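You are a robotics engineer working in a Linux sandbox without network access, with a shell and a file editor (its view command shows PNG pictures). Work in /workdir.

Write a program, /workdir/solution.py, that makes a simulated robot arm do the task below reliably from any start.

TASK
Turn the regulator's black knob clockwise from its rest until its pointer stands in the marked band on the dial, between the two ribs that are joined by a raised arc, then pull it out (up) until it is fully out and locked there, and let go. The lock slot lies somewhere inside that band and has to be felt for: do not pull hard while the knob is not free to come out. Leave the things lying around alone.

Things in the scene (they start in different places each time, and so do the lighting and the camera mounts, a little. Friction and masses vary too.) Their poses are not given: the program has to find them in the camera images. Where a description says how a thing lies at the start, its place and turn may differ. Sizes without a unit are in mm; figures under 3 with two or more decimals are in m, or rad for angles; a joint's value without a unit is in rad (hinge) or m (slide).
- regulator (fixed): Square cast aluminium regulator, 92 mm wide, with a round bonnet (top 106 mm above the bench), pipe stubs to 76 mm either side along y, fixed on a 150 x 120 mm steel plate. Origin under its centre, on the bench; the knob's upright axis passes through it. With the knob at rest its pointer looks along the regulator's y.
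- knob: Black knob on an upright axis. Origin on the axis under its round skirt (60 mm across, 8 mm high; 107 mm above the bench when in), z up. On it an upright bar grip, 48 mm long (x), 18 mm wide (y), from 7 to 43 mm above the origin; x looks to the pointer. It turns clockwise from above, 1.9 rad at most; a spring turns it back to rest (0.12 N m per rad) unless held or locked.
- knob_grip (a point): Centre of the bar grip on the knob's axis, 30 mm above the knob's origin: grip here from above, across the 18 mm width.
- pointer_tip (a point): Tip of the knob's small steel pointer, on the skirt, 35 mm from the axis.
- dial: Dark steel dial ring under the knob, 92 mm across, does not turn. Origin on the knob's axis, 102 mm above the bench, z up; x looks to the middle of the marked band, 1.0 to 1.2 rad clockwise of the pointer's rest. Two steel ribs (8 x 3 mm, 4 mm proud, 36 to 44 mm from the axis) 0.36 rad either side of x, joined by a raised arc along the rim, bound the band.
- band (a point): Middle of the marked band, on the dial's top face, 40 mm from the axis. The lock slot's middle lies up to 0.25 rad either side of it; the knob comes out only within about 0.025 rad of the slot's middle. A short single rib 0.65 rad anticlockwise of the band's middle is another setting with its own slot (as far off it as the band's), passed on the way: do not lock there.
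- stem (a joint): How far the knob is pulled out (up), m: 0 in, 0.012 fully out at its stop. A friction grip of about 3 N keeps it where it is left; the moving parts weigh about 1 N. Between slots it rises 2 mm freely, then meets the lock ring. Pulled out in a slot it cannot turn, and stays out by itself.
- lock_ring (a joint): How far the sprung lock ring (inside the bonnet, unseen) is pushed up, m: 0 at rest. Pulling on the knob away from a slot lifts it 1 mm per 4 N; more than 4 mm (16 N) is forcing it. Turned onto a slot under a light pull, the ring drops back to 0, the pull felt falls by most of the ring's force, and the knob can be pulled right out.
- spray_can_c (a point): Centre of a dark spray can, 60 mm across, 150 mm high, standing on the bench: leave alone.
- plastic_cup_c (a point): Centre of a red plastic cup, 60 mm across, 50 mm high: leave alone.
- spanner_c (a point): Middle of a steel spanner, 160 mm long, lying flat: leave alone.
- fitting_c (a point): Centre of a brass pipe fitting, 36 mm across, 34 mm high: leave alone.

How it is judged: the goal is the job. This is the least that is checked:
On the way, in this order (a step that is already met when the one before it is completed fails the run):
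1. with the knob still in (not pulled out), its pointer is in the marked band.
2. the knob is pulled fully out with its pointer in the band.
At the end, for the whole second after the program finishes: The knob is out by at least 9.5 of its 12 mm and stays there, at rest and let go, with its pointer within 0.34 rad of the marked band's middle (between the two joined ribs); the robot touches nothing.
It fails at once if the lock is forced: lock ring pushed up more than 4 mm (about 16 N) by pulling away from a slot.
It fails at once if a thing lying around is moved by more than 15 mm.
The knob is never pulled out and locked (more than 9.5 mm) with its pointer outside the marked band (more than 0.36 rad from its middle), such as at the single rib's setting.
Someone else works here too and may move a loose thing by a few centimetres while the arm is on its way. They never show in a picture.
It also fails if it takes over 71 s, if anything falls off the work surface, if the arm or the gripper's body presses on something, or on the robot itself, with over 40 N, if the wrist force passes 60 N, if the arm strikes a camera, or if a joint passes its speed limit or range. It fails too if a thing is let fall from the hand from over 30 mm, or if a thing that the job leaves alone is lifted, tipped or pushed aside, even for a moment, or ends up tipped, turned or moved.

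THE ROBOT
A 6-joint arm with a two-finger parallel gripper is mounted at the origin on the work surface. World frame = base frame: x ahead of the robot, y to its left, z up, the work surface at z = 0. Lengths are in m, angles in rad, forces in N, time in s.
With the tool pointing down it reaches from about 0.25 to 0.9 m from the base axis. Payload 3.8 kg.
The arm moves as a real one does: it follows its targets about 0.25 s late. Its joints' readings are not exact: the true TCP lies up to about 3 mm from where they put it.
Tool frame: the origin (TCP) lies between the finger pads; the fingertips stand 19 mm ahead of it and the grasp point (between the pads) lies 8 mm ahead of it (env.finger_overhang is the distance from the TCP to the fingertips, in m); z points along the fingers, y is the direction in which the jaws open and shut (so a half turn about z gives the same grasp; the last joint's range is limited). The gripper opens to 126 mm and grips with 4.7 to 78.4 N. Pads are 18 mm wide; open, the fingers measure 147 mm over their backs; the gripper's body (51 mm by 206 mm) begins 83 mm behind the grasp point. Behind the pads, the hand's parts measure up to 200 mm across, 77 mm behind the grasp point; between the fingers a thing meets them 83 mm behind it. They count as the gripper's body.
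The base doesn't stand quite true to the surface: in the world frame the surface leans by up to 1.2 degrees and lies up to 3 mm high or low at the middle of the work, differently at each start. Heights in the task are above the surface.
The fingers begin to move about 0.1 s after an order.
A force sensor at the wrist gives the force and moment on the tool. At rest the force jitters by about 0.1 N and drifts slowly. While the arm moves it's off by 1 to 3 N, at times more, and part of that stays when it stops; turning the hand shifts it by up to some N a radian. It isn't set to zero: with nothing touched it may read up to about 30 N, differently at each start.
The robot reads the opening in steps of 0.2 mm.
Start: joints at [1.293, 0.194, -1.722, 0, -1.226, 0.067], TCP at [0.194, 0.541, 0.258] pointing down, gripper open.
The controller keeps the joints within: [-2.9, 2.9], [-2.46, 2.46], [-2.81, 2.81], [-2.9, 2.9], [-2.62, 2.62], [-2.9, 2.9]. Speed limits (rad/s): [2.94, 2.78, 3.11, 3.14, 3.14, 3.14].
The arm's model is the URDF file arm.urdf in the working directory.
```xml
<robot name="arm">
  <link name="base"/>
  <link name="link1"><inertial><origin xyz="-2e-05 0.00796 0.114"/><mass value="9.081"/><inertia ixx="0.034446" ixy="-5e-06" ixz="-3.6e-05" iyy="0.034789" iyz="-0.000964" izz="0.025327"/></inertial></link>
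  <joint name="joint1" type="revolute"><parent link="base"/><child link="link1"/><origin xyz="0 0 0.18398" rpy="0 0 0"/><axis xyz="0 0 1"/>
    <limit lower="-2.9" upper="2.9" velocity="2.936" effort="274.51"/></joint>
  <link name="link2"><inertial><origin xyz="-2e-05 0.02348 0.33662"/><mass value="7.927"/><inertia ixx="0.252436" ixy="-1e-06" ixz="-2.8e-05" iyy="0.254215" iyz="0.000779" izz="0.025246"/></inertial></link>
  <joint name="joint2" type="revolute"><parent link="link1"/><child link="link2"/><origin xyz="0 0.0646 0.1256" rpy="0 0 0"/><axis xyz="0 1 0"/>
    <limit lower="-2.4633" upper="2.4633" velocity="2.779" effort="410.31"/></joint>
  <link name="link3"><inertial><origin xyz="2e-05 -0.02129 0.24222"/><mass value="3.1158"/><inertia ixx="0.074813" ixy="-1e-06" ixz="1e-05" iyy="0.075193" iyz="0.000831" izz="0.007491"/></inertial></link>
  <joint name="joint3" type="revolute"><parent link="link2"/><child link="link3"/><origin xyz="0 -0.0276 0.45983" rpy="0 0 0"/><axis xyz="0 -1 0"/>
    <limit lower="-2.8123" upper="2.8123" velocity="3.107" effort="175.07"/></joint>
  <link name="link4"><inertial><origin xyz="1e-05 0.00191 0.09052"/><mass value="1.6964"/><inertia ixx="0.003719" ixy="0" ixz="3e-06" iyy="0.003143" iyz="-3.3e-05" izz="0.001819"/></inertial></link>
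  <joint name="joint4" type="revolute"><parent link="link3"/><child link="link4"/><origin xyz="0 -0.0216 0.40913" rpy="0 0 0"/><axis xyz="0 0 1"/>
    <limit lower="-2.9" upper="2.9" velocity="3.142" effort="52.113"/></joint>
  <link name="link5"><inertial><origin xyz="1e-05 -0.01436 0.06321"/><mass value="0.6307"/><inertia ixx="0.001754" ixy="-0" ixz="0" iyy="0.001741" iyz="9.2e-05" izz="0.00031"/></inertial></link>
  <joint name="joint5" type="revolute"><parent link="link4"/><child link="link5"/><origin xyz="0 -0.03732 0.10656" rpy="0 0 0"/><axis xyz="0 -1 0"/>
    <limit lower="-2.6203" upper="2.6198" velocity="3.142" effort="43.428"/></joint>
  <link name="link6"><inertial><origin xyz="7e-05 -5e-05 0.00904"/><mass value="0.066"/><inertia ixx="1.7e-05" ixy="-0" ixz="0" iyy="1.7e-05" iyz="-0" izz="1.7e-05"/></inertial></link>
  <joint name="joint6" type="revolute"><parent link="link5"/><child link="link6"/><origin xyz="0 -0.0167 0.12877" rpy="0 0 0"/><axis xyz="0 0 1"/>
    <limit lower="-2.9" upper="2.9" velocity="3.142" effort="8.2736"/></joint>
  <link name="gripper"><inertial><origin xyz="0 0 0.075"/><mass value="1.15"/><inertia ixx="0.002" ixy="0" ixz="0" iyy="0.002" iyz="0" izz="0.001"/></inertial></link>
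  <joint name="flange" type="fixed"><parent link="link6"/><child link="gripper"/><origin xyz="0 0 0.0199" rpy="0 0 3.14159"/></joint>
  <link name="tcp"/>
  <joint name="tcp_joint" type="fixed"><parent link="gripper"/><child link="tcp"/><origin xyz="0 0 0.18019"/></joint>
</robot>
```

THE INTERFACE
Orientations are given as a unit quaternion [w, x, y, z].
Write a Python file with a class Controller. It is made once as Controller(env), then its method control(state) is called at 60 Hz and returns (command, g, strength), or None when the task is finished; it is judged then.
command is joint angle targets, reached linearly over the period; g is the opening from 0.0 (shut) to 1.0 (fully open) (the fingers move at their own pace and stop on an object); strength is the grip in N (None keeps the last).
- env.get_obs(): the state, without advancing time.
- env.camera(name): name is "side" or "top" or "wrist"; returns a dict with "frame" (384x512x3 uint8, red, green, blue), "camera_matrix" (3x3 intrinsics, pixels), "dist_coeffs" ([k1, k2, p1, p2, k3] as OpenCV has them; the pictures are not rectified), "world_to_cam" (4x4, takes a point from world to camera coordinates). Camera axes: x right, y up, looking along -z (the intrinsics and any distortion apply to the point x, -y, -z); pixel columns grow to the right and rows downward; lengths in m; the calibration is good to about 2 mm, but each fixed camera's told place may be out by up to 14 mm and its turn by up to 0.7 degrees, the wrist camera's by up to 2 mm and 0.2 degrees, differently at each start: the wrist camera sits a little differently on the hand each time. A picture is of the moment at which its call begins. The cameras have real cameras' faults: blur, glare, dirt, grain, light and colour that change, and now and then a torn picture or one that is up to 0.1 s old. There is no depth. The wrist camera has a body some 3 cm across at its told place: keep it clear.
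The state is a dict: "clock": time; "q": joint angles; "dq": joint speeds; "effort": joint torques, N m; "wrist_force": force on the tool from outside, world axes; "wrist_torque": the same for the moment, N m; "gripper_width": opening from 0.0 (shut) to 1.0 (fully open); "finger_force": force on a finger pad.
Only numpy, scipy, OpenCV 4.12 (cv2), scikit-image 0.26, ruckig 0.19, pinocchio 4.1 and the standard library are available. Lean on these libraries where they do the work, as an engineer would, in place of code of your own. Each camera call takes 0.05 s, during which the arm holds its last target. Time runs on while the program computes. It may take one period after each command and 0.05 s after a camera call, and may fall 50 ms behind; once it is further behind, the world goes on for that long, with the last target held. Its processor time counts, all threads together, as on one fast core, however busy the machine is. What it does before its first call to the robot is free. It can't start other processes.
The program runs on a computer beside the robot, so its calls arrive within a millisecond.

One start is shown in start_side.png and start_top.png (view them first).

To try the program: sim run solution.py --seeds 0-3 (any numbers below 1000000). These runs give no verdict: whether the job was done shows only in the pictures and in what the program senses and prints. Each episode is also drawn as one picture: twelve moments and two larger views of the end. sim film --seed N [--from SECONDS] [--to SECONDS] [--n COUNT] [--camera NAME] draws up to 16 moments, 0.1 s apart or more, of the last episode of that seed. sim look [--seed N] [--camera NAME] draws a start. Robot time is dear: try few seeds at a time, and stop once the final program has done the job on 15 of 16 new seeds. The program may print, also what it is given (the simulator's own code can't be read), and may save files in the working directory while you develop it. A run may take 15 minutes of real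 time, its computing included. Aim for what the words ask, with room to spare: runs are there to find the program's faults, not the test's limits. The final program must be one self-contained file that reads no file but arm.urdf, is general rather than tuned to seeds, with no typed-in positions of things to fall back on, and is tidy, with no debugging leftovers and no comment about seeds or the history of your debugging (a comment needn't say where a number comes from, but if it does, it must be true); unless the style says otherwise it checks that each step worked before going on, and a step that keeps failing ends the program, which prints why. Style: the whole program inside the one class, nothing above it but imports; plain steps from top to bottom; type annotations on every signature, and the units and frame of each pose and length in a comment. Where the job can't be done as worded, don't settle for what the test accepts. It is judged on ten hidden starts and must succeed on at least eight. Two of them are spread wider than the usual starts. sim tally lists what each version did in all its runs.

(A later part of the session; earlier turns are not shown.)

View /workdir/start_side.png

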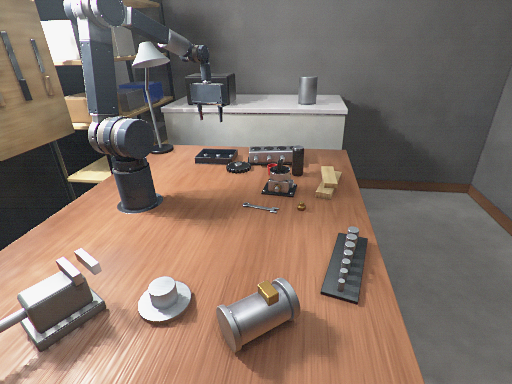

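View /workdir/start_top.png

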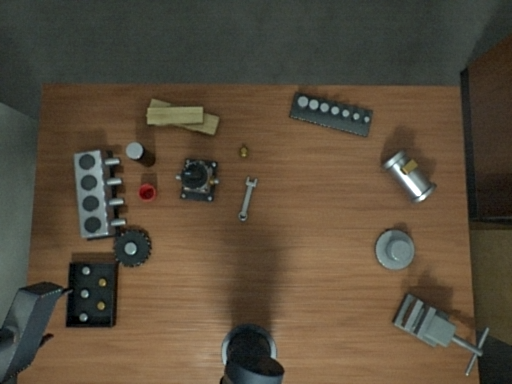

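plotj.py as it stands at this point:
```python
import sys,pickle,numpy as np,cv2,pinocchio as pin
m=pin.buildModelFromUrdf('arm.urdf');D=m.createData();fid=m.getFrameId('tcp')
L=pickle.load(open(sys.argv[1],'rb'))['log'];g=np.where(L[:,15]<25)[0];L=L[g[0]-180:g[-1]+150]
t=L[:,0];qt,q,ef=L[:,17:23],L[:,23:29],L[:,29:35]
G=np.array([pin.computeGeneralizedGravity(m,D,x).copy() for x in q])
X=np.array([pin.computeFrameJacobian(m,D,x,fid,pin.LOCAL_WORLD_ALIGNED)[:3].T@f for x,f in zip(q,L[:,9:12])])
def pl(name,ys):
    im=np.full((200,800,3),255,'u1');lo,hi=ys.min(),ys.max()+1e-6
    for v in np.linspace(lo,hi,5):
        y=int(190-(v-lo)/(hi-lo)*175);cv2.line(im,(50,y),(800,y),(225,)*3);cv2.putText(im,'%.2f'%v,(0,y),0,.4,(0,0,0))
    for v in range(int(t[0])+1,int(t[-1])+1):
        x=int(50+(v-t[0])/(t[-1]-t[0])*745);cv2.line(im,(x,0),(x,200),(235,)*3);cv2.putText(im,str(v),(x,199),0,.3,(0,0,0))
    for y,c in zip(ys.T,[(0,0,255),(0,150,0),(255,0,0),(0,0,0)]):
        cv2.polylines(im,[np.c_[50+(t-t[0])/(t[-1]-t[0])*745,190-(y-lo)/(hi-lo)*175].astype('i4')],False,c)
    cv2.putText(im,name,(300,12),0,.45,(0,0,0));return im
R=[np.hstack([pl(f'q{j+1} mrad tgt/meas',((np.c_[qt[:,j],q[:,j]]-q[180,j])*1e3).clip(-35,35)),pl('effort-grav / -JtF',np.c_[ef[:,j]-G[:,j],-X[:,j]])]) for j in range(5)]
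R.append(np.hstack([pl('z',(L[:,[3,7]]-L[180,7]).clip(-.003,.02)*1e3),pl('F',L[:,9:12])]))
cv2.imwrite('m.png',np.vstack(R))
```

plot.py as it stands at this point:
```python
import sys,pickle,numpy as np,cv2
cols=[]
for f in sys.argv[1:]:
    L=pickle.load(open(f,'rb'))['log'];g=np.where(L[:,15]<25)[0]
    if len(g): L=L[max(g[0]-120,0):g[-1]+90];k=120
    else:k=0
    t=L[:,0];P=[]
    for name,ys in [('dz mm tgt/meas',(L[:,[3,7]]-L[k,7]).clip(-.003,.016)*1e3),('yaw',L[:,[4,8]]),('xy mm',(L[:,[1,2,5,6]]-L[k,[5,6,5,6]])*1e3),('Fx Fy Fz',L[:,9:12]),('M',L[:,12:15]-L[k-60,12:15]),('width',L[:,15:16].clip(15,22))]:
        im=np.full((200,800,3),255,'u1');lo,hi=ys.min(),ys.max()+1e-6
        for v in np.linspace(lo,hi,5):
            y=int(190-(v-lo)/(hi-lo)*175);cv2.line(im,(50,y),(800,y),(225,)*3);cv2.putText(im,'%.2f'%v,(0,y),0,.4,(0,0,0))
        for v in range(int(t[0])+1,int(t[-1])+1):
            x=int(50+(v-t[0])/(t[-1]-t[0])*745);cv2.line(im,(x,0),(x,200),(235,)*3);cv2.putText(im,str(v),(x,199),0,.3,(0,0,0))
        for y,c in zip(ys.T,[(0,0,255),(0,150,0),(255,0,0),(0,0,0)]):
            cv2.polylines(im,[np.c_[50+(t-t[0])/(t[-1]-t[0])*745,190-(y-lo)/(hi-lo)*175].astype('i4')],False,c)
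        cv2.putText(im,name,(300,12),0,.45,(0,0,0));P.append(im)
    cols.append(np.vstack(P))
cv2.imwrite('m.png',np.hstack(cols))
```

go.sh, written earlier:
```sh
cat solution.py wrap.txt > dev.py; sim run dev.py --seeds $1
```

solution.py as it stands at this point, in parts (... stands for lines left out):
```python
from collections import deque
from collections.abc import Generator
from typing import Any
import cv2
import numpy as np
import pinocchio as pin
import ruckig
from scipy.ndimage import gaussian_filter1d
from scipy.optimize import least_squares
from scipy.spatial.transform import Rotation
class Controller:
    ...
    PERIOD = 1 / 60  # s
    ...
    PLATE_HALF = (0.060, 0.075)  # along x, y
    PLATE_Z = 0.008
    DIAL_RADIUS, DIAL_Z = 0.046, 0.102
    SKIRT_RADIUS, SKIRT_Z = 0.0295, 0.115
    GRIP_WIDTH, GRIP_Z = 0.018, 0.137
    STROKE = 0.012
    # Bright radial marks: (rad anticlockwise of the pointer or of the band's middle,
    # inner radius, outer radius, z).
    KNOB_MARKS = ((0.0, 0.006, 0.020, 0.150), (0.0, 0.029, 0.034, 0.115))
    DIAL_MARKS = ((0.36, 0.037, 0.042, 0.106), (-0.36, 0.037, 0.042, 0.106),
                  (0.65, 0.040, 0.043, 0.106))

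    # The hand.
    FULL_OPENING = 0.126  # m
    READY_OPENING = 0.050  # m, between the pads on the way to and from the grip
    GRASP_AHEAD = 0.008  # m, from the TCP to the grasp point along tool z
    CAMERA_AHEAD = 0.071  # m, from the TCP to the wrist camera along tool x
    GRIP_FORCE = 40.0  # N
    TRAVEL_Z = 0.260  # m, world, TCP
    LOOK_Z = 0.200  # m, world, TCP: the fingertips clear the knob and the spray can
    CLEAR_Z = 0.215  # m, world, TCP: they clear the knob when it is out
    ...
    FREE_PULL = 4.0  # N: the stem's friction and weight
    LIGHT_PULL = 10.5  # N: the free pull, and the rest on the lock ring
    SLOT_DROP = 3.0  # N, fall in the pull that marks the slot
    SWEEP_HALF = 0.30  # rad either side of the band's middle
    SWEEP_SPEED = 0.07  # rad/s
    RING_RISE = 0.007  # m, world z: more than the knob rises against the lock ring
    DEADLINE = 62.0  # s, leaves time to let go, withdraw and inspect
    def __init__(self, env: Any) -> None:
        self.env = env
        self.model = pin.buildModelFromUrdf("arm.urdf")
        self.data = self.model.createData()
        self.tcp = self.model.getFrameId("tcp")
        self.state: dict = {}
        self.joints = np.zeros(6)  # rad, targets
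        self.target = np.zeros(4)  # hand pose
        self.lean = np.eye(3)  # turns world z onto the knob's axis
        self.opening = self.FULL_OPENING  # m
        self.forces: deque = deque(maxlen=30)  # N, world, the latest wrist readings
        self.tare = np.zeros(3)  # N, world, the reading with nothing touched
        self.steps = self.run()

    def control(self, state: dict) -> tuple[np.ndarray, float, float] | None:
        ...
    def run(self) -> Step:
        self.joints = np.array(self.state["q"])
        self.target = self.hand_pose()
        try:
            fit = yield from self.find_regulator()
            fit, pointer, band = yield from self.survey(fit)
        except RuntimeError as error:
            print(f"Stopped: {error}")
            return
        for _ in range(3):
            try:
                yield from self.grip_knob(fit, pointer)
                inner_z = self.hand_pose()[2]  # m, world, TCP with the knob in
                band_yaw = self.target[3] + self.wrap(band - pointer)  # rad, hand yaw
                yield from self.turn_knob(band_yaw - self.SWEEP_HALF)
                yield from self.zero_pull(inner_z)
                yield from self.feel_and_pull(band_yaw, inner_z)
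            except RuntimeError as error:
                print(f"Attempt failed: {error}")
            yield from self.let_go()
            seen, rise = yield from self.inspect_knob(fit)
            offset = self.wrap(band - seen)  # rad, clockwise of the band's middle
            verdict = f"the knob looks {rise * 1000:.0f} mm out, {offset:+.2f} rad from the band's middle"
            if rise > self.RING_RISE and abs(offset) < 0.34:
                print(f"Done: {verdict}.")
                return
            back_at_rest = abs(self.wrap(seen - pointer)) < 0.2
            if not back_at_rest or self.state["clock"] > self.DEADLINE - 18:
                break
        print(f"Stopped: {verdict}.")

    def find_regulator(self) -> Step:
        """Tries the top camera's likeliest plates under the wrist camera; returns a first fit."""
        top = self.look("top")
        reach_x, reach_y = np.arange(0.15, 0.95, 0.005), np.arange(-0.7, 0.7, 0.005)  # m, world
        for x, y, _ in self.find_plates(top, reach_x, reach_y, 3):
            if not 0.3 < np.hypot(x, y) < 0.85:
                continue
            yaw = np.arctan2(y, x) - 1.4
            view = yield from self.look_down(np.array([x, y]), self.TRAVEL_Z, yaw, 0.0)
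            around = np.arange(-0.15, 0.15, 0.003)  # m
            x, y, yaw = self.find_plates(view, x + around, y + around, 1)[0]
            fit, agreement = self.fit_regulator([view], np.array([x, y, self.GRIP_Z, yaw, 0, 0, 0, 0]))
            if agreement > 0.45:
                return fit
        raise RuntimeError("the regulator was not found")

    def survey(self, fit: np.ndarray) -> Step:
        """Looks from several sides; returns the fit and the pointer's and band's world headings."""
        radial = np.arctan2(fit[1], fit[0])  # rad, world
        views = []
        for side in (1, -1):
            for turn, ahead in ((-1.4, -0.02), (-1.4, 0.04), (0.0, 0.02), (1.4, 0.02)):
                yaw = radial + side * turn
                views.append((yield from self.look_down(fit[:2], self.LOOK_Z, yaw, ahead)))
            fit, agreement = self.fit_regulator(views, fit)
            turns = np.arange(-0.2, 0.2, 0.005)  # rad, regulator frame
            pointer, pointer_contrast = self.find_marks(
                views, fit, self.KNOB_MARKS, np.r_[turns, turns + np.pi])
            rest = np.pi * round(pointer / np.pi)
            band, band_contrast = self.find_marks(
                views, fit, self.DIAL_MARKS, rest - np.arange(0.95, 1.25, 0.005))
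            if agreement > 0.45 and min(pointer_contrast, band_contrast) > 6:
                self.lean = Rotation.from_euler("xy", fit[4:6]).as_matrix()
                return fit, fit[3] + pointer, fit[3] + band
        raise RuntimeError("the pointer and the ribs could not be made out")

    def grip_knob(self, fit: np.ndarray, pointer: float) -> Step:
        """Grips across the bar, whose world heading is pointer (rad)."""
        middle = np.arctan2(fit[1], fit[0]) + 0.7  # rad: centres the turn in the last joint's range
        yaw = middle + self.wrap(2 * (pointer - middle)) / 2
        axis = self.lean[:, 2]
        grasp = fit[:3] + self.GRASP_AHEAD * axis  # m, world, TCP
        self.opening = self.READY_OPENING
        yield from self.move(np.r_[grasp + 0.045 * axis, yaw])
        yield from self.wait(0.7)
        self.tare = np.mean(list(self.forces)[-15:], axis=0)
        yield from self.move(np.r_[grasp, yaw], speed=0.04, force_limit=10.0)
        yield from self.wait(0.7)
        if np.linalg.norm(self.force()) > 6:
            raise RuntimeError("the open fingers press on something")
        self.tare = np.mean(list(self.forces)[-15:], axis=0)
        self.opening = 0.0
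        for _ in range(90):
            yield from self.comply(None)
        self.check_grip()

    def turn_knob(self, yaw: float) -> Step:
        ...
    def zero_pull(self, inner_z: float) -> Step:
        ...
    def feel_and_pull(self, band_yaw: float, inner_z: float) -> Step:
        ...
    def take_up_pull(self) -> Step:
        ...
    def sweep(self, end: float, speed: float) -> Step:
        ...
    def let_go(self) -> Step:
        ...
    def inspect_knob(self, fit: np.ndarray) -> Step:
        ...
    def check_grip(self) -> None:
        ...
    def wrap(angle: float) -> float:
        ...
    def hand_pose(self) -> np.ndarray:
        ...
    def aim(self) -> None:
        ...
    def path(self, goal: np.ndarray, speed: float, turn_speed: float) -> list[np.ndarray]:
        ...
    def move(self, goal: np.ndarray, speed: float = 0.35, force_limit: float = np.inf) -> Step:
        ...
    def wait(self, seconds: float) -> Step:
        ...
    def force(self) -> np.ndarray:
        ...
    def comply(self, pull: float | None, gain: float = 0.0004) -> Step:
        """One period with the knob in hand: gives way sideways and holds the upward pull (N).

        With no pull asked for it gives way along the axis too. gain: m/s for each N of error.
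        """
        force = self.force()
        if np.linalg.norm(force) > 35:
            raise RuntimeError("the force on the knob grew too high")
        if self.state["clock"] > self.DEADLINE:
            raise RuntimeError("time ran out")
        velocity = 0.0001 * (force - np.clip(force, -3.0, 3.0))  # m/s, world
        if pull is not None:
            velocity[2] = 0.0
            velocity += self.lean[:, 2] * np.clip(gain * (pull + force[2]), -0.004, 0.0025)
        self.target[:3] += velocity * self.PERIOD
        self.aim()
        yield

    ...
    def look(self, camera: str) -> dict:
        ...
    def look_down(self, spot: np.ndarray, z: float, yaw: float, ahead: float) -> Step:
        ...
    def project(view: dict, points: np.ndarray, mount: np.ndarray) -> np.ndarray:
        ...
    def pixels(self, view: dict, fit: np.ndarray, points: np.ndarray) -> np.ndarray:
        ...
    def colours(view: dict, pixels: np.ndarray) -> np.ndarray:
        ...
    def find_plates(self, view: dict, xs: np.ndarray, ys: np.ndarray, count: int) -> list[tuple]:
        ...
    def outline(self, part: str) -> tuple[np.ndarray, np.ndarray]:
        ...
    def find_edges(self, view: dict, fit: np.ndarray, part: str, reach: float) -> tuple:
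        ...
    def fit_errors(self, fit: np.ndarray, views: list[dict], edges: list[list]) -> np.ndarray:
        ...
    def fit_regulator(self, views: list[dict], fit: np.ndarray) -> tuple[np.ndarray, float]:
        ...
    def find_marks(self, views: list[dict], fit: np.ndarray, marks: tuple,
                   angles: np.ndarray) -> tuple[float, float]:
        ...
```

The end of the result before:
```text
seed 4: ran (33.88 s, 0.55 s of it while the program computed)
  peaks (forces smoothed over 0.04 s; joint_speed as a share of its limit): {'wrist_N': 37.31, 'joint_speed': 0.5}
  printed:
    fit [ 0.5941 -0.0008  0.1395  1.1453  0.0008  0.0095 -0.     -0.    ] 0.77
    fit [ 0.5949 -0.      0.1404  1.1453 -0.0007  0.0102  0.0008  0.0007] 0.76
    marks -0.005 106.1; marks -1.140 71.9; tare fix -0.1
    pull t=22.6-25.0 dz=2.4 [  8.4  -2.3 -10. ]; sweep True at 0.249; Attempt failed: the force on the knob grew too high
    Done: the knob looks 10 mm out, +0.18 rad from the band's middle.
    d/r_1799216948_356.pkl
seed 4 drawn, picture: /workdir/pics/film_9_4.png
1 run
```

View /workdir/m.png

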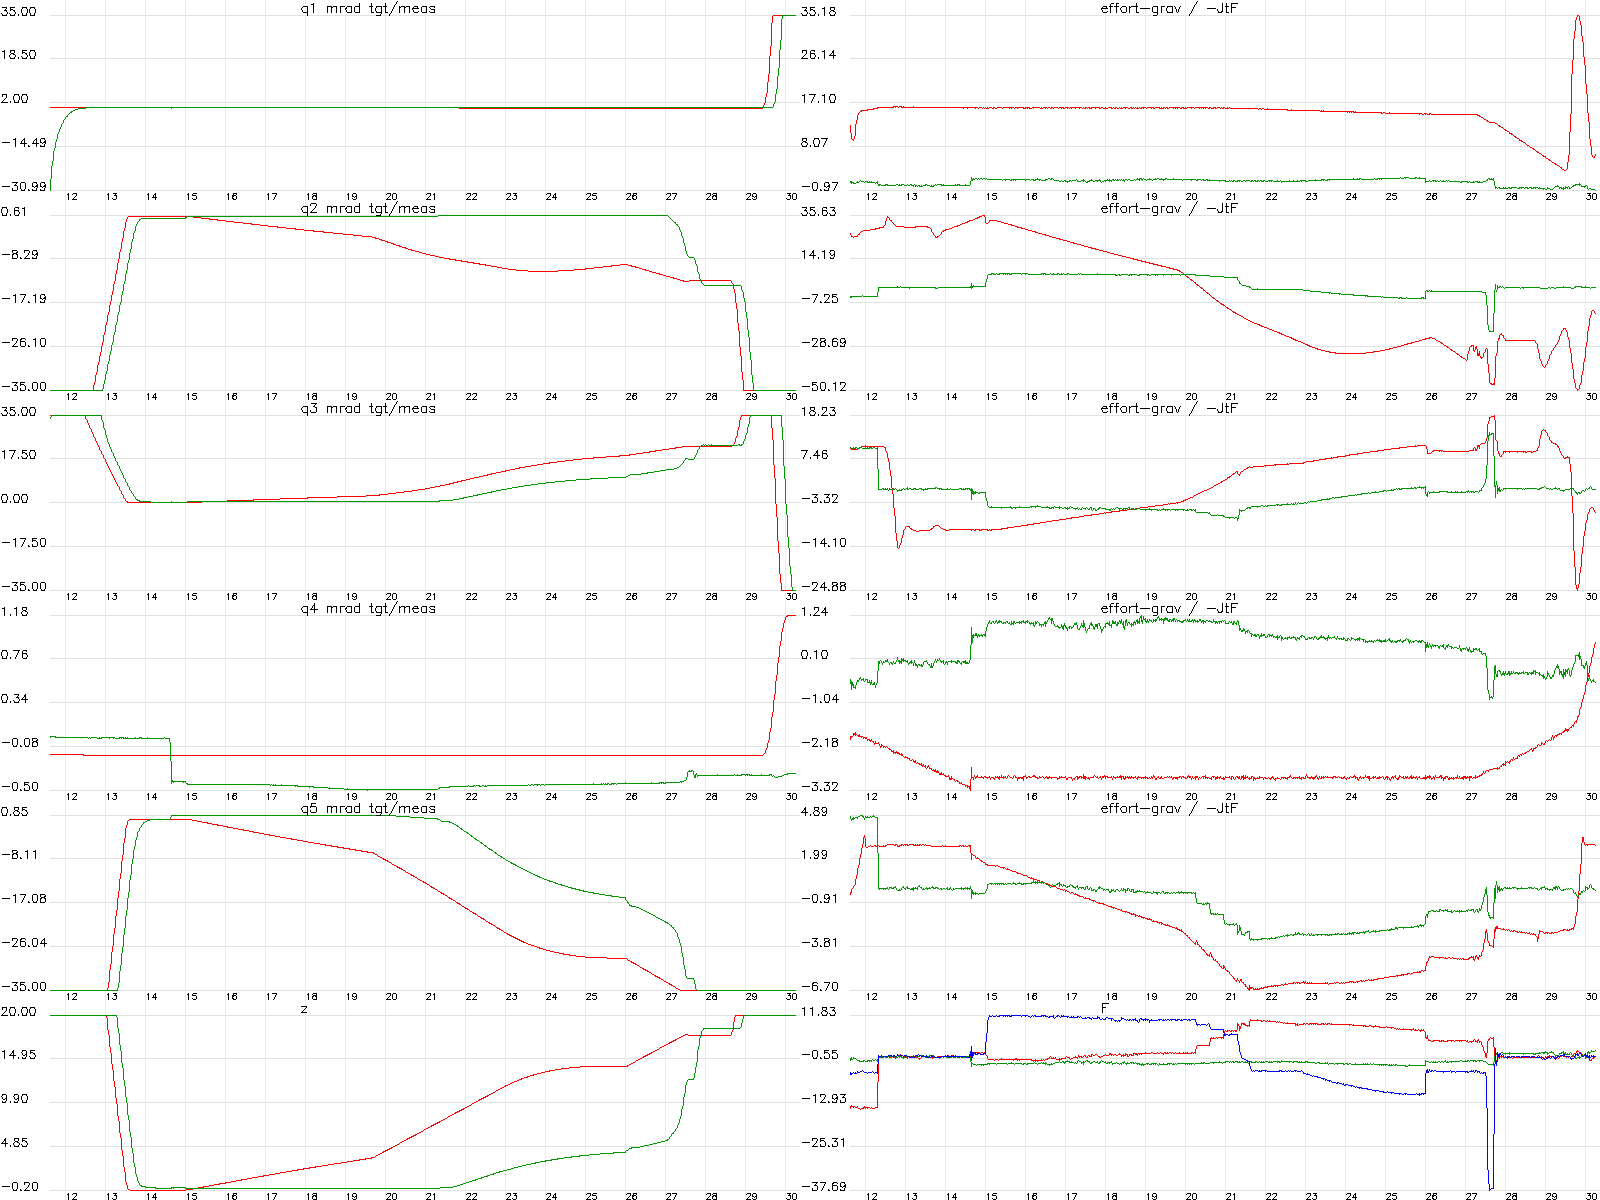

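```bash
cd /workdir; python - <<'E'
s=open('solution.py').read()
def rep(a,b):
    global s
    assert s.count(a)==1,a
    s=s.replace(a,b)
rep('''        yield from self.move(np.r_[grasp, yaw], speed=0.04, force_limit=10.0)
        yield from self.wait(0.7)
''','''        # Arriving from below takes up the joints' friction in the direction of the pull.
        # Otherwise the targets must run millimetres ahead, and the arm can catch up with a jerk.
        yield from self.move(np.r_[grasp - 0.004 * axis, yaw], speed=0.04, force_limit=10.0)
        yield from self.wait(0.4)
        yield from self.move(np.r_[grasp + 0.001 * axis, yaw], speed=0.01, force_limit=10.0)
        yield from self.wait(1.0)
''')
rep('''gives way sideways and holds the upward pull (N).

        With no pull asked for it gives way along the axis too. gain: m/s for each N of error.''','''gives way to a large force, and holds pull (N, up).

        gain: m/s along the knob's axis for each N of error in the pull.''')
rep("np.clip(force, -3.0, 3.0)","np.clip(force, -15.0, 15.0)")
open('solution.py','w').write(s)
E
sh go.sh 4-5; python plotj.py $(ls -t d/r_* | head -2 | tail -1); cp m.png m2.png; python plot.py $(ls -t d/r_* | head -2)
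```

View /workdir/m.png

View /workdir/m2.png

```text
seed 4: ran (34.91 s, 0.49 s of it while the program computed)
  peaks (forces smoothed over 0.04 s; joint_speed as a share of its limit): {'wrist_N': 13.75, 'joint_speed': 0.5}
  printed:
    fit [ 0.5941 -0.0008  0.1395  1.1453  0.0008  0.0095 -0.     -0.    ] 0.77
    fit [ 0.5949 -0.      0.1404  1.1453 -0.0007  0.0102  0.0008  0.0007] 0.76
    marks -0.005 106.1; marks -1.140 71.9; tare fix 0.1
    pull t=22.0-23.7 dz=1.8 [ 9.6  1.5 -9.8]; sweep True at 0.248; pull t=24.7-28.7 dz=8.4 [  8.5   2.8 -10.8]; RISE 12.0
    Done: the knob looks 11 mm out, +0.18 rad from the band's middle.
    d/r_1799217042_121.pkl
seed 5: ran (39.51 s, 0.38 s of it while the program computed)
  peaks (forces smoothed over 0.04 s; joint_speed as a share of its limit): {'wrist_N': 13.96, 'joint_speed': 0.5}
  printed:
    fit [ 0.6232  0.1501  0.1413  1.3468  0.0184  0.0026 -0.     -0.    ] 0.88
    fit [0.6239 0.1526 0.1414 1.3471 0.0178 0.0018 0.0016 0.002 ] 0.78
    marks 0.020 69.0; marks -1.105 61.3; tare fix 0.0
    pull t=21.8-23.6 dz=1.9 [ 8.6 -5.3 -9.7]; sweep True at -0.098; pull t=29.6-33.2 dz=8.2 [  7.7  -5.8 -10.6]; RISE 12.0
    Done: the knob looks 11 mm out, -0.14 rad from the band's middle.
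    d/r_1799217058_347.pkl
seed 4 drawn, picture: /workdir/pics/film_11_4.png
seed 5 drawn, picture: /workdir/pics/film_11_5.png
2 run
```

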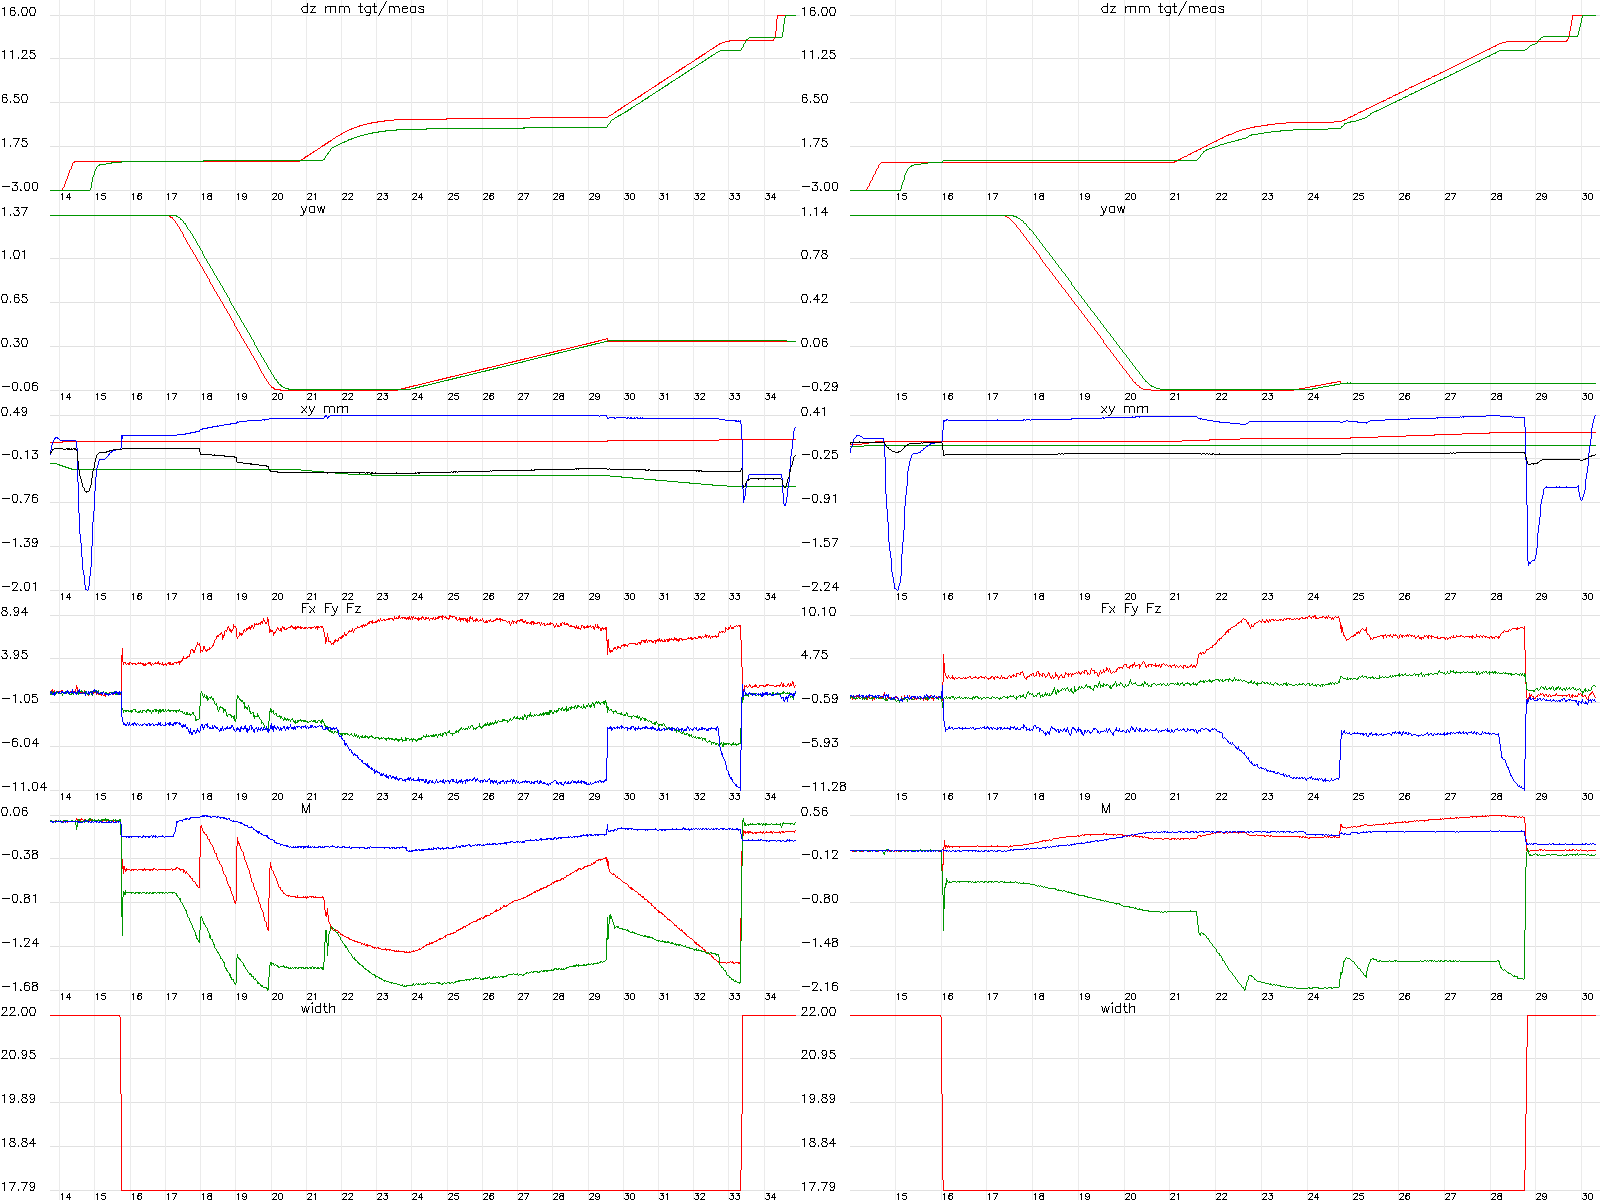

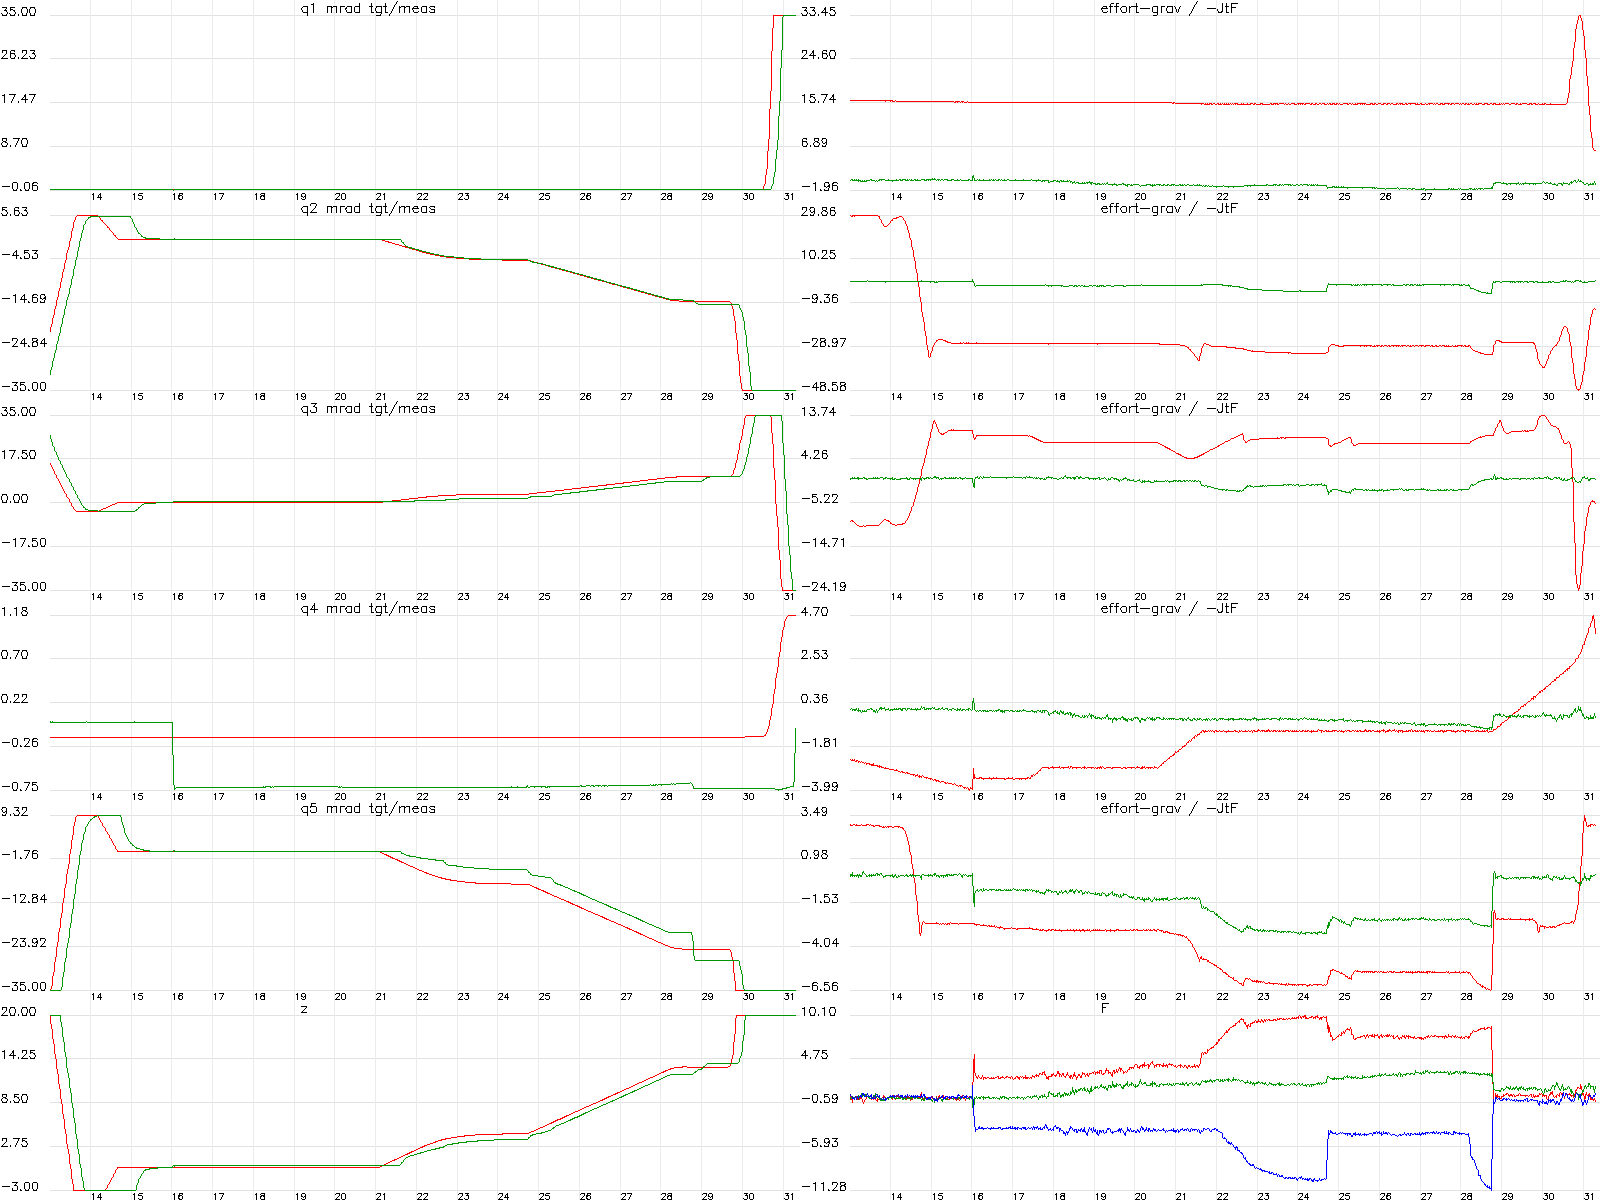

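```bash
cd /workdir; python - <<'E'
s=open('solution.py').read()
def rep(a,b):
    global s
    assert s.count(a)==1,a
    s=s.replace(a,b)
rep('''                yield from self.grip_knob(fit, pointer)
                inner_z = self.hand_pose()[2]  # m, world, TCP with the knob in
''','''                yield from self.reach_knob(fit, pointer)
                inner_z = self.hand_pose()[2]  # m, world, TCP with the knob in
                yield from self.grip_knob()
''')
rep('''    def grip_knob(self, fit: np.ndarray, pointer: float) -> Step:
        """Grips across the bar, whose world heading is pointer (rad)."""''','''    def reach_knob(self, fit: np.ndarray, pointer: float) -> Step:
        """Puts the open fingers either side of the bar, whose world heading is pointer (rad)."""''')
rep('''        self.tare = np.mean(list(self.forces)[-15:], axis=0)
        self.opening = 0.0
''','''
    def grip_knob(self) -> Step:
        self.tare = np.mean(self.forces, axis=0)
        self.opening = 0.0
''')
rep("np.mean(list(self.forces)[-15:], axis=0)","np.mean(self.forces, axis=0)")
rep("deque(maxlen=30)","deque(maxlen=15)")
rep("if rise > self.RING_RISE and abs(offset) < 0.34:","if rise > self.STROKE - 0.0035 and abs(offset) < 0.34:")
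rep("if not 0.3 < np.hypot(x, y) < 0.85:","if x < 0.25 or np.hypot(x, y) > 0.88:  # m: out of the hand's reach")
open('solution.py','w').write(s)
E
cat > t4.py <<'E'
import pickle,glob,numpy as np,cv2
from solution import Controller as C
np.set_printoptions(precision=4,suppress=True,linewidth=150)
c=C(None);rng=np.random.default_rng(0)
def first(v,x,y):
    a=np.arange(-.15,.15,.003);x,y,yaw=c.find_plates(v,x+a,y+a,1)[0]
    return c.fit_regulator([v],np.array([x,y,.137,yaw,0,0,0,0]))
d=pickle.load(open(glob.glob('d/p0*')[0],'rb'));v=dict(d['wrist']);v['image']=v['frame'].astype('f4')
for xy in[(.22,.55),(.36,.47),(.4,.55)]:
    f,a=first(v,*xy);print('false',f,a,c.find_marks([v],f,c.KNOB_MARKS,np.r_[np.arange(-.2,.2,.005),np.pi+np.arange(-.2,.2,.005)]),c.find_marks([v],f,c.DIAL_MARKS,-np.arange(.95,1.25,.005)))
for fn in sorted(glob.glob('d/r_*'))[:5]:
    d=pickle.load(open(fn,'rb'));f0=[e[1] for e in d['ev'] if e[0]=='fit'][1]
    for gain,blur,noise in[(1,.1,0),(.35,1.2,4),(1.7,1.5,6)]:
        vs=[{**v,'image':(cv2.GaussianBlur(v['image'].astype('f4'),(0,0),blur)*gain+rng.normal(0,noise,(384,512,3))).clip(0,255).astype('f4')} for v in d['views'][1:6]]
        f,a1=first(vs[0],f0[0]+.025,f0[1]-.025);f,a=c.fit_regulator(vs[1:],f)
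        t=np.arange(-.2,.2,.005)
        print(gain,round(a1,2),round(a,2),(f-f0)[:6],np.r_[c.find_marks(vs[1:],f,c.KNOB_MARKS,np.r_[t,t+np.pi]),c.find_marks(vs[1:],f,c.DIAL_MARKS,-np.arange(.95,1.25,.005))])
E
python t4.py
```

```text
false [ 0.3685  0.4083  0.1414 -0.0135 -0.0253  0.0142  0.     -0.    ] 0.2784090909090909 (np.float64(-0.02999999999999986), np.float64(-0.2959880754351616)) (np.float64(-1.085), np.float64(-0.7455541789531708))
false [ 0.4946  0.5279  0.1497  0.1449 -0.0295  0.0033  0.     -0.    ] 0.24431818181818182 (np.float64(0.19500000000000034), np.float64(-1.503758728504181)) (np.float64(-1.2500000000000002), np.float64(-0.6587581634521484))
false [ 0.2585  0.5462  0.1368  0.3656 -0.0039  0.004  -0.      0.    ] 0.26136363636363635 (np.float64(-0.09499999999999992), np.float64(-2.588252365589142)) (np.float64(-1.05), np.float64(-2.299588938554128))
1 0.73 0.67 [-0.     -0.     -0.      0.      0.0001 -0.0001] [-0.015  62.9011 -1.15   60.9185]
0.35 0.55 0.47 [ 0.0001 -0.0001  0.0022  0.0007  0.0014  0.0033] [-0.01   17.0349 -1.15   16.1666]
1.7 0.58 0.51 [-0.0004 -0.0002  0.0006 -0.0005  0.0008 -0.0044] [-0.02   68.9489 -1.145  62.006 ]
1 0.79 0.73 [ 0.      0.      0.     -0.0002 -0.      0.0002] [ -0.005  105.4781  -1.145   73.8466]
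0.35 0.6 0.54 [-0.     -0.0001  0.0014  0.0037  0.0037 -0.002 ] [ 0.     29.0017 -1.145  19.4518]
1.7 0.56 0.52 [-0.0015 -0.     -0.0048  0.0041  0.0036 -0.0176] [-0.04   36.8389 -1.16   57.5347]
1 0.82 0.75 [-0.      0.     -0.      0.     -0.0002 -0.0001] [  0.01   114.4163  -1.      75.5533]
0.35 0.55 0.55 [-0.0004  0.      0.0016  0.0055 -0.0003 -0.0052] [-0.005  30.3422 -1.005  19.4368]
1.7 0.64 0.47 [-0.0017 -0.002  -0.002  -0.0011  0.0147 -0.0128] [-0.035  58.0965 -0.995  57.5406]
1 0.85 0.78 [-0.     -0.     -0.      0.0002  0.     -0.0001] [ 0.015  63.1569 -1.07   56.8667]
0.35 0.61 0.49 [-0.0001  0.0001  0.0007 -0.0054 -0.0058 -0.0014] [ 0.01   16.8599 -1.065  14.0218]
1.7 0.61 0.58 [-0.0002  0.     -0.0005  0.0038 -0.0026 -0.0013] [ 0.     67.1613 -1.07   57.9395]
1 0.89 0.78 [-0.     -0.      0.      0.      0.0002 -0.0002] [ 0.02   68.1017 -1.105  60.3972]
0.35 0.64 0.55 [-0.0006  0.0002 -0.0005  0.0057 -0.0031 -0.0028] [-0.005  17.5536 -1.12   15.1133]
1.7 0.68 0.65 [-0.0003  0.0002  0.0003 -0.0035 -0.0044 -0.0034] [ 0.015  78.0063 -1.105  64.0884]
```

```bash
cd /workdir; python - <<'E'
s=open('solution.py').read()
s=s.replace("agreement > 0.45","agreement > self.MIN_AGREEMENT").replace("band_contrast) > 6:","band_contrast) > self.MIN_CONTRAST:")
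s=s.replace("\n    # The hand.\n","    MIN_AGREEMENT = 0.38  # share of the outline that must be found in the pictures\n    MIN_CONTRAST = 6.0  # grey levels by which the marks must stand out\n\n    # The hand.\n")
open('solution.py','w').write(s)
E
sim run solution.py --seeds 100-107
```

```text
seed 100: ran (35.02 s, 0.48 s of it while the program computed)
  peaks (forces smoothed over 0.04 s; joint_speed as a share of its limit): {'wrist_N': 16.56, 'joint_speed': 0.5}
  printed:
    Done: the knob looks 11 mm out, +0.20 rad from the band's middle.
seed 101: ran (38.62 s, 0.35 s of it while the program computed)
  peaks (forces smoothed over 0.04 s; joint_speed as a share of its limit): {'wrist_N': 14.23, 'joint_speed': 0.49}
  printed:
    Done: the knob looks 11 mm out, -0.09 rad from the band's middle.
seed 102: ran (40.68 s, 0.42 s of it while the program computed)
  peaks (forces smoothed over 0.04 s; joint_speed as a share of its limit): {'wrist_N': 12.76, 'joint_speed': 0.51}
  printed:
    Done: the knob looks 11 mm out, -0.20 rad from the band's middle.
seed 103: ran (41.06 s, 0.47 s of it while the program computed)
  peaks (forces smoothed over 0.04 s; joint_speed as a share of its limit): {'wrist_N': 14.43, 'joint_speed': 0.51}
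  printed:
    Done: the knob looks 11 mm out, -0.27 rad from the band's middle.
seed 104: ran (39.61 s, 0.31 s of it while the program computed)
  peaks (forces smoothed over 0.04 s; joint_speed as a share of its limit): {'wrist_N': 13.07, 'joint_speed': 0.5}
  printed:
    Done: the knob looks 12 mm out, -0.14 rad from the band's middle.
seed 105: ran (37.23 s, 0.46 s of it while the program computed)
  peaks (forces smoothed over 0.04 s; joint_speed as a share of its limit): {'wrist_N': 12.87, 'joint_speed': 0.51}
  printed:
    Done: the knob looks 11 mm out, +0.02 rad from the band's middle.
seed 106: ran (39.81 s, 0.47 s of it while the program computed)
  peaks (forces smoothed over 0.04 s; joint_speed as a share of its limit): {'wrist_N': 13.83, 'joint_speed': 0.5}
  printed:
    Done: the knob looks 12 mm out, -0.14 rad from the band's middle.
seed 107: ran (35.02 s, 0.57 s of it while the program computed)
  peaks (forces smoothed over 0.04 s; joint_speed as a share of its limit): {'wrist_N': 12.2, 'joint_speed': 0.5}
  printed:
    Done: the knob looks 12 mm out, +0.19 rad from the band's middle.
seed 100 drawn, picture: /workdir/pics/film_19_100.png
seed 101 drawn, picture: /workdir/pics/film_19_101.png
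seed 102 drawn, picture: /workdir/pics/film_19_102.png
seed 103 drawn, picture: /workdir/pics/film_19_103.png
seed 104 drawn, picture: /workdir/pics/film_19_104.png
seed 105 drawn, picture: /workdir/pics/film_19_105.png
seed 106 drawn, picture: /workdir/pics/film_19_106.png
seed 107 drawn, picture: /workdir/pics/film_19_107.png
8 run
```

```bash
cd /workdir; sim run solution.py --seeds 108-115; python -c "
import cv2,numpy as np,glob
I=[cv2.resize(cv2.imread(glob.glob(f'pics/film_*_{s}.png')[0])[675:1125,50:550],(400,360),interpolation=cv2.INTER_AREA) for s in range(100,116)]
cv2.imwrite('m.png',np.vstack([np.hstack(I[k:k+4]) for k in range(0,16,4)]))"; sim tally
```

View /workdir/m.png

```text
seed 108: ran (36.82 s, 0.53 s of it while the program computed)
  peaks (forces smoothed over 0.04 s; joint_speed as a share of its limit): {'wrist_N': 16.72, 'joint_speed': 0.51}
  printed:
    Done: the knob looks 12 mm out, +0.02 rad from the band's middle.
seed 109: ran (40.2 s, 0.43 s of it while the program computed)
  peaks (forces smoothed over 0.04 s; joint_speed as a share of its limit): {'wrist_N': 13.77, 'joint_speed': 0.5}
  printed:
    Done: the knob looks 11 mm out, -0.22 rad from the band's middle.
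seed 110: ran (35.64 s, 0.34 s of it while the program computed)
  peaks (forces smoothed over 0.04 s; joint_speed as a share of its limit): {'wrist_N': 13.31, 'joint_speed': 0.51}
  printed:
    Done: the knob looks 11 mm out, +0.14 rad from the band's middle.
seed 111: ran (38.06 s, 0.42 s of it while the program computed)
  peaks (forces smoothed over 0.04 s; joint_speed as a share of its limit): {'wrist_N': 12.64, 'joint_speed': 0.5}
  printed:
    Done: the knob looks 11 mm out, -0.02 rad from the band's middle.
seed 112: ran (38.9 s, 0.5 s of it while the program computed)
  peaks (forces smoothed over 0.04 s; joint_speed as a share of its limit): {'wrist_N': 14.24, 'joint_speed': 0.51}
  printed:
    Done: the knob looks 10 mm out, -0.12 rad from the band's middle.
seed 113: ran (40.44 s, 0.46 s of it while the program computed)
  peaks (forces smoothed over 0.04 s; joint_speed as a share of its limit): {'wrist_N': 16.4, 'joint_speed': 0.51}
  printed:
    Done: the knob looks 11 mm out, -0.20 rad from the band's middle.
seed 114: ran (35.63 s, 0.5 s of it while the program computed)
  peaks (forces smoothed over 0.04 s; joint_speed as a share of its limit): {'wrist_N': 14.05, 'joint_speed': 0.51}
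  printed:
    Done: the knob looks 12 mm out, +0.13 rad from the band's middle.
seed 115: ran (38.82 s, 0.47 s of it while the program computed)
  peaks (forces smoothed over 0.04 s; joint_speed as a share of its limit): {'wrist_N': 13.26, 'joint_speed': 0.5}
  printed:
    Done: the knob looks 12 mm out, -0.07 rad from the band's middle.
seed 108 drawn, picture: /workdir/pics/film_27_108.png
seed 109 drawn, picture: /workdir/pics/film_27_109.png
seed 110 drawn, picture: /workdir/pics/film_27_110.png
seed 111 drawn, picture: /workdir/pics/film_27_111.png
seed 112 drawn, picture: /workdir/pics/film_27_112.png
seed 113 drawn, picture: /workdir/pics/film_27_113.png
seed 114 drawn, picture: /workdir/pics/film_27_114.png
seed 115 drawn, picture: /workdir/pics/film_27_115.png
8 run
version 1, probe0.py: 1 runs, on seeds 1; peak wrist force 0 N, highest fall 0 mm, largest shift of a thing to be left alone 0 mm
version 2, probe1.py: 2 runs, on seeds 1-2; peak wrist force 1 N, highest fall 0 mm, largest shift of a thing to be left alone 0 mm
version 3, dev.py: 1 runs, on seeds 1; peak wrist force 13 N, highest fall 0 mm, largest shift of a thing to be left alone 0 mm
version 4, dev.py: 4 runs, on seeds 2-5; peak wrist force 26 N, highest fall 0 mm, largest shift of a thing to be left alone 0 mm
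version 5, dev.py: 1 runs, on seeds 4; peak wrist force 37 N, highest fall 0 mm, largest shift of a thing to be left alone 0 mm
version 6, dev.py: 2 runs, on seeds 4-5; peak wrist force 14 N, highest fall 0 mm, largest shift of a thing to be left alone 0 mm
version 7, solution.py as it stands: 16 runs, on seeds 100-115; peak wrist force 17 N, highest fall 0 mm, largest shift of a thing to be left alone 0 mm
```

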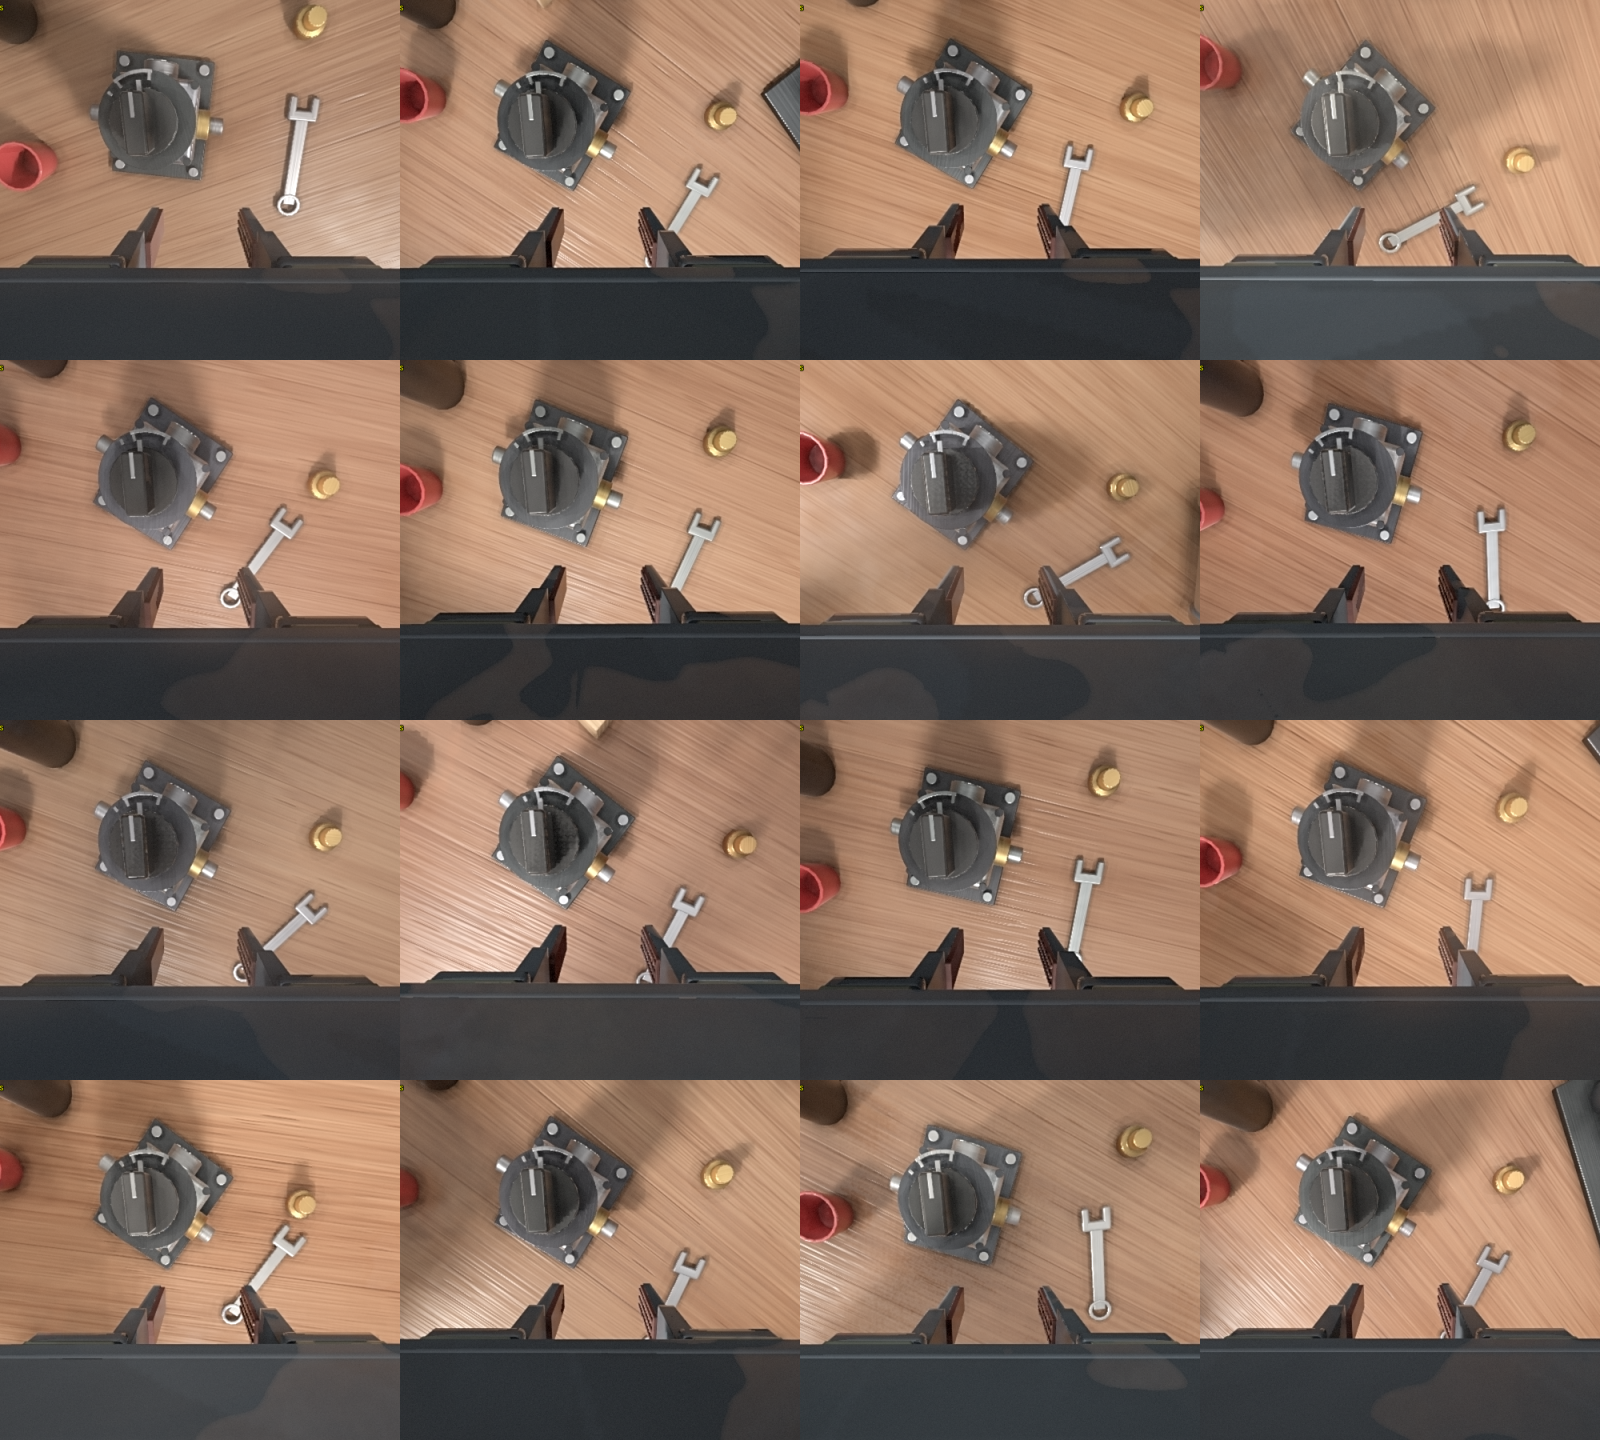

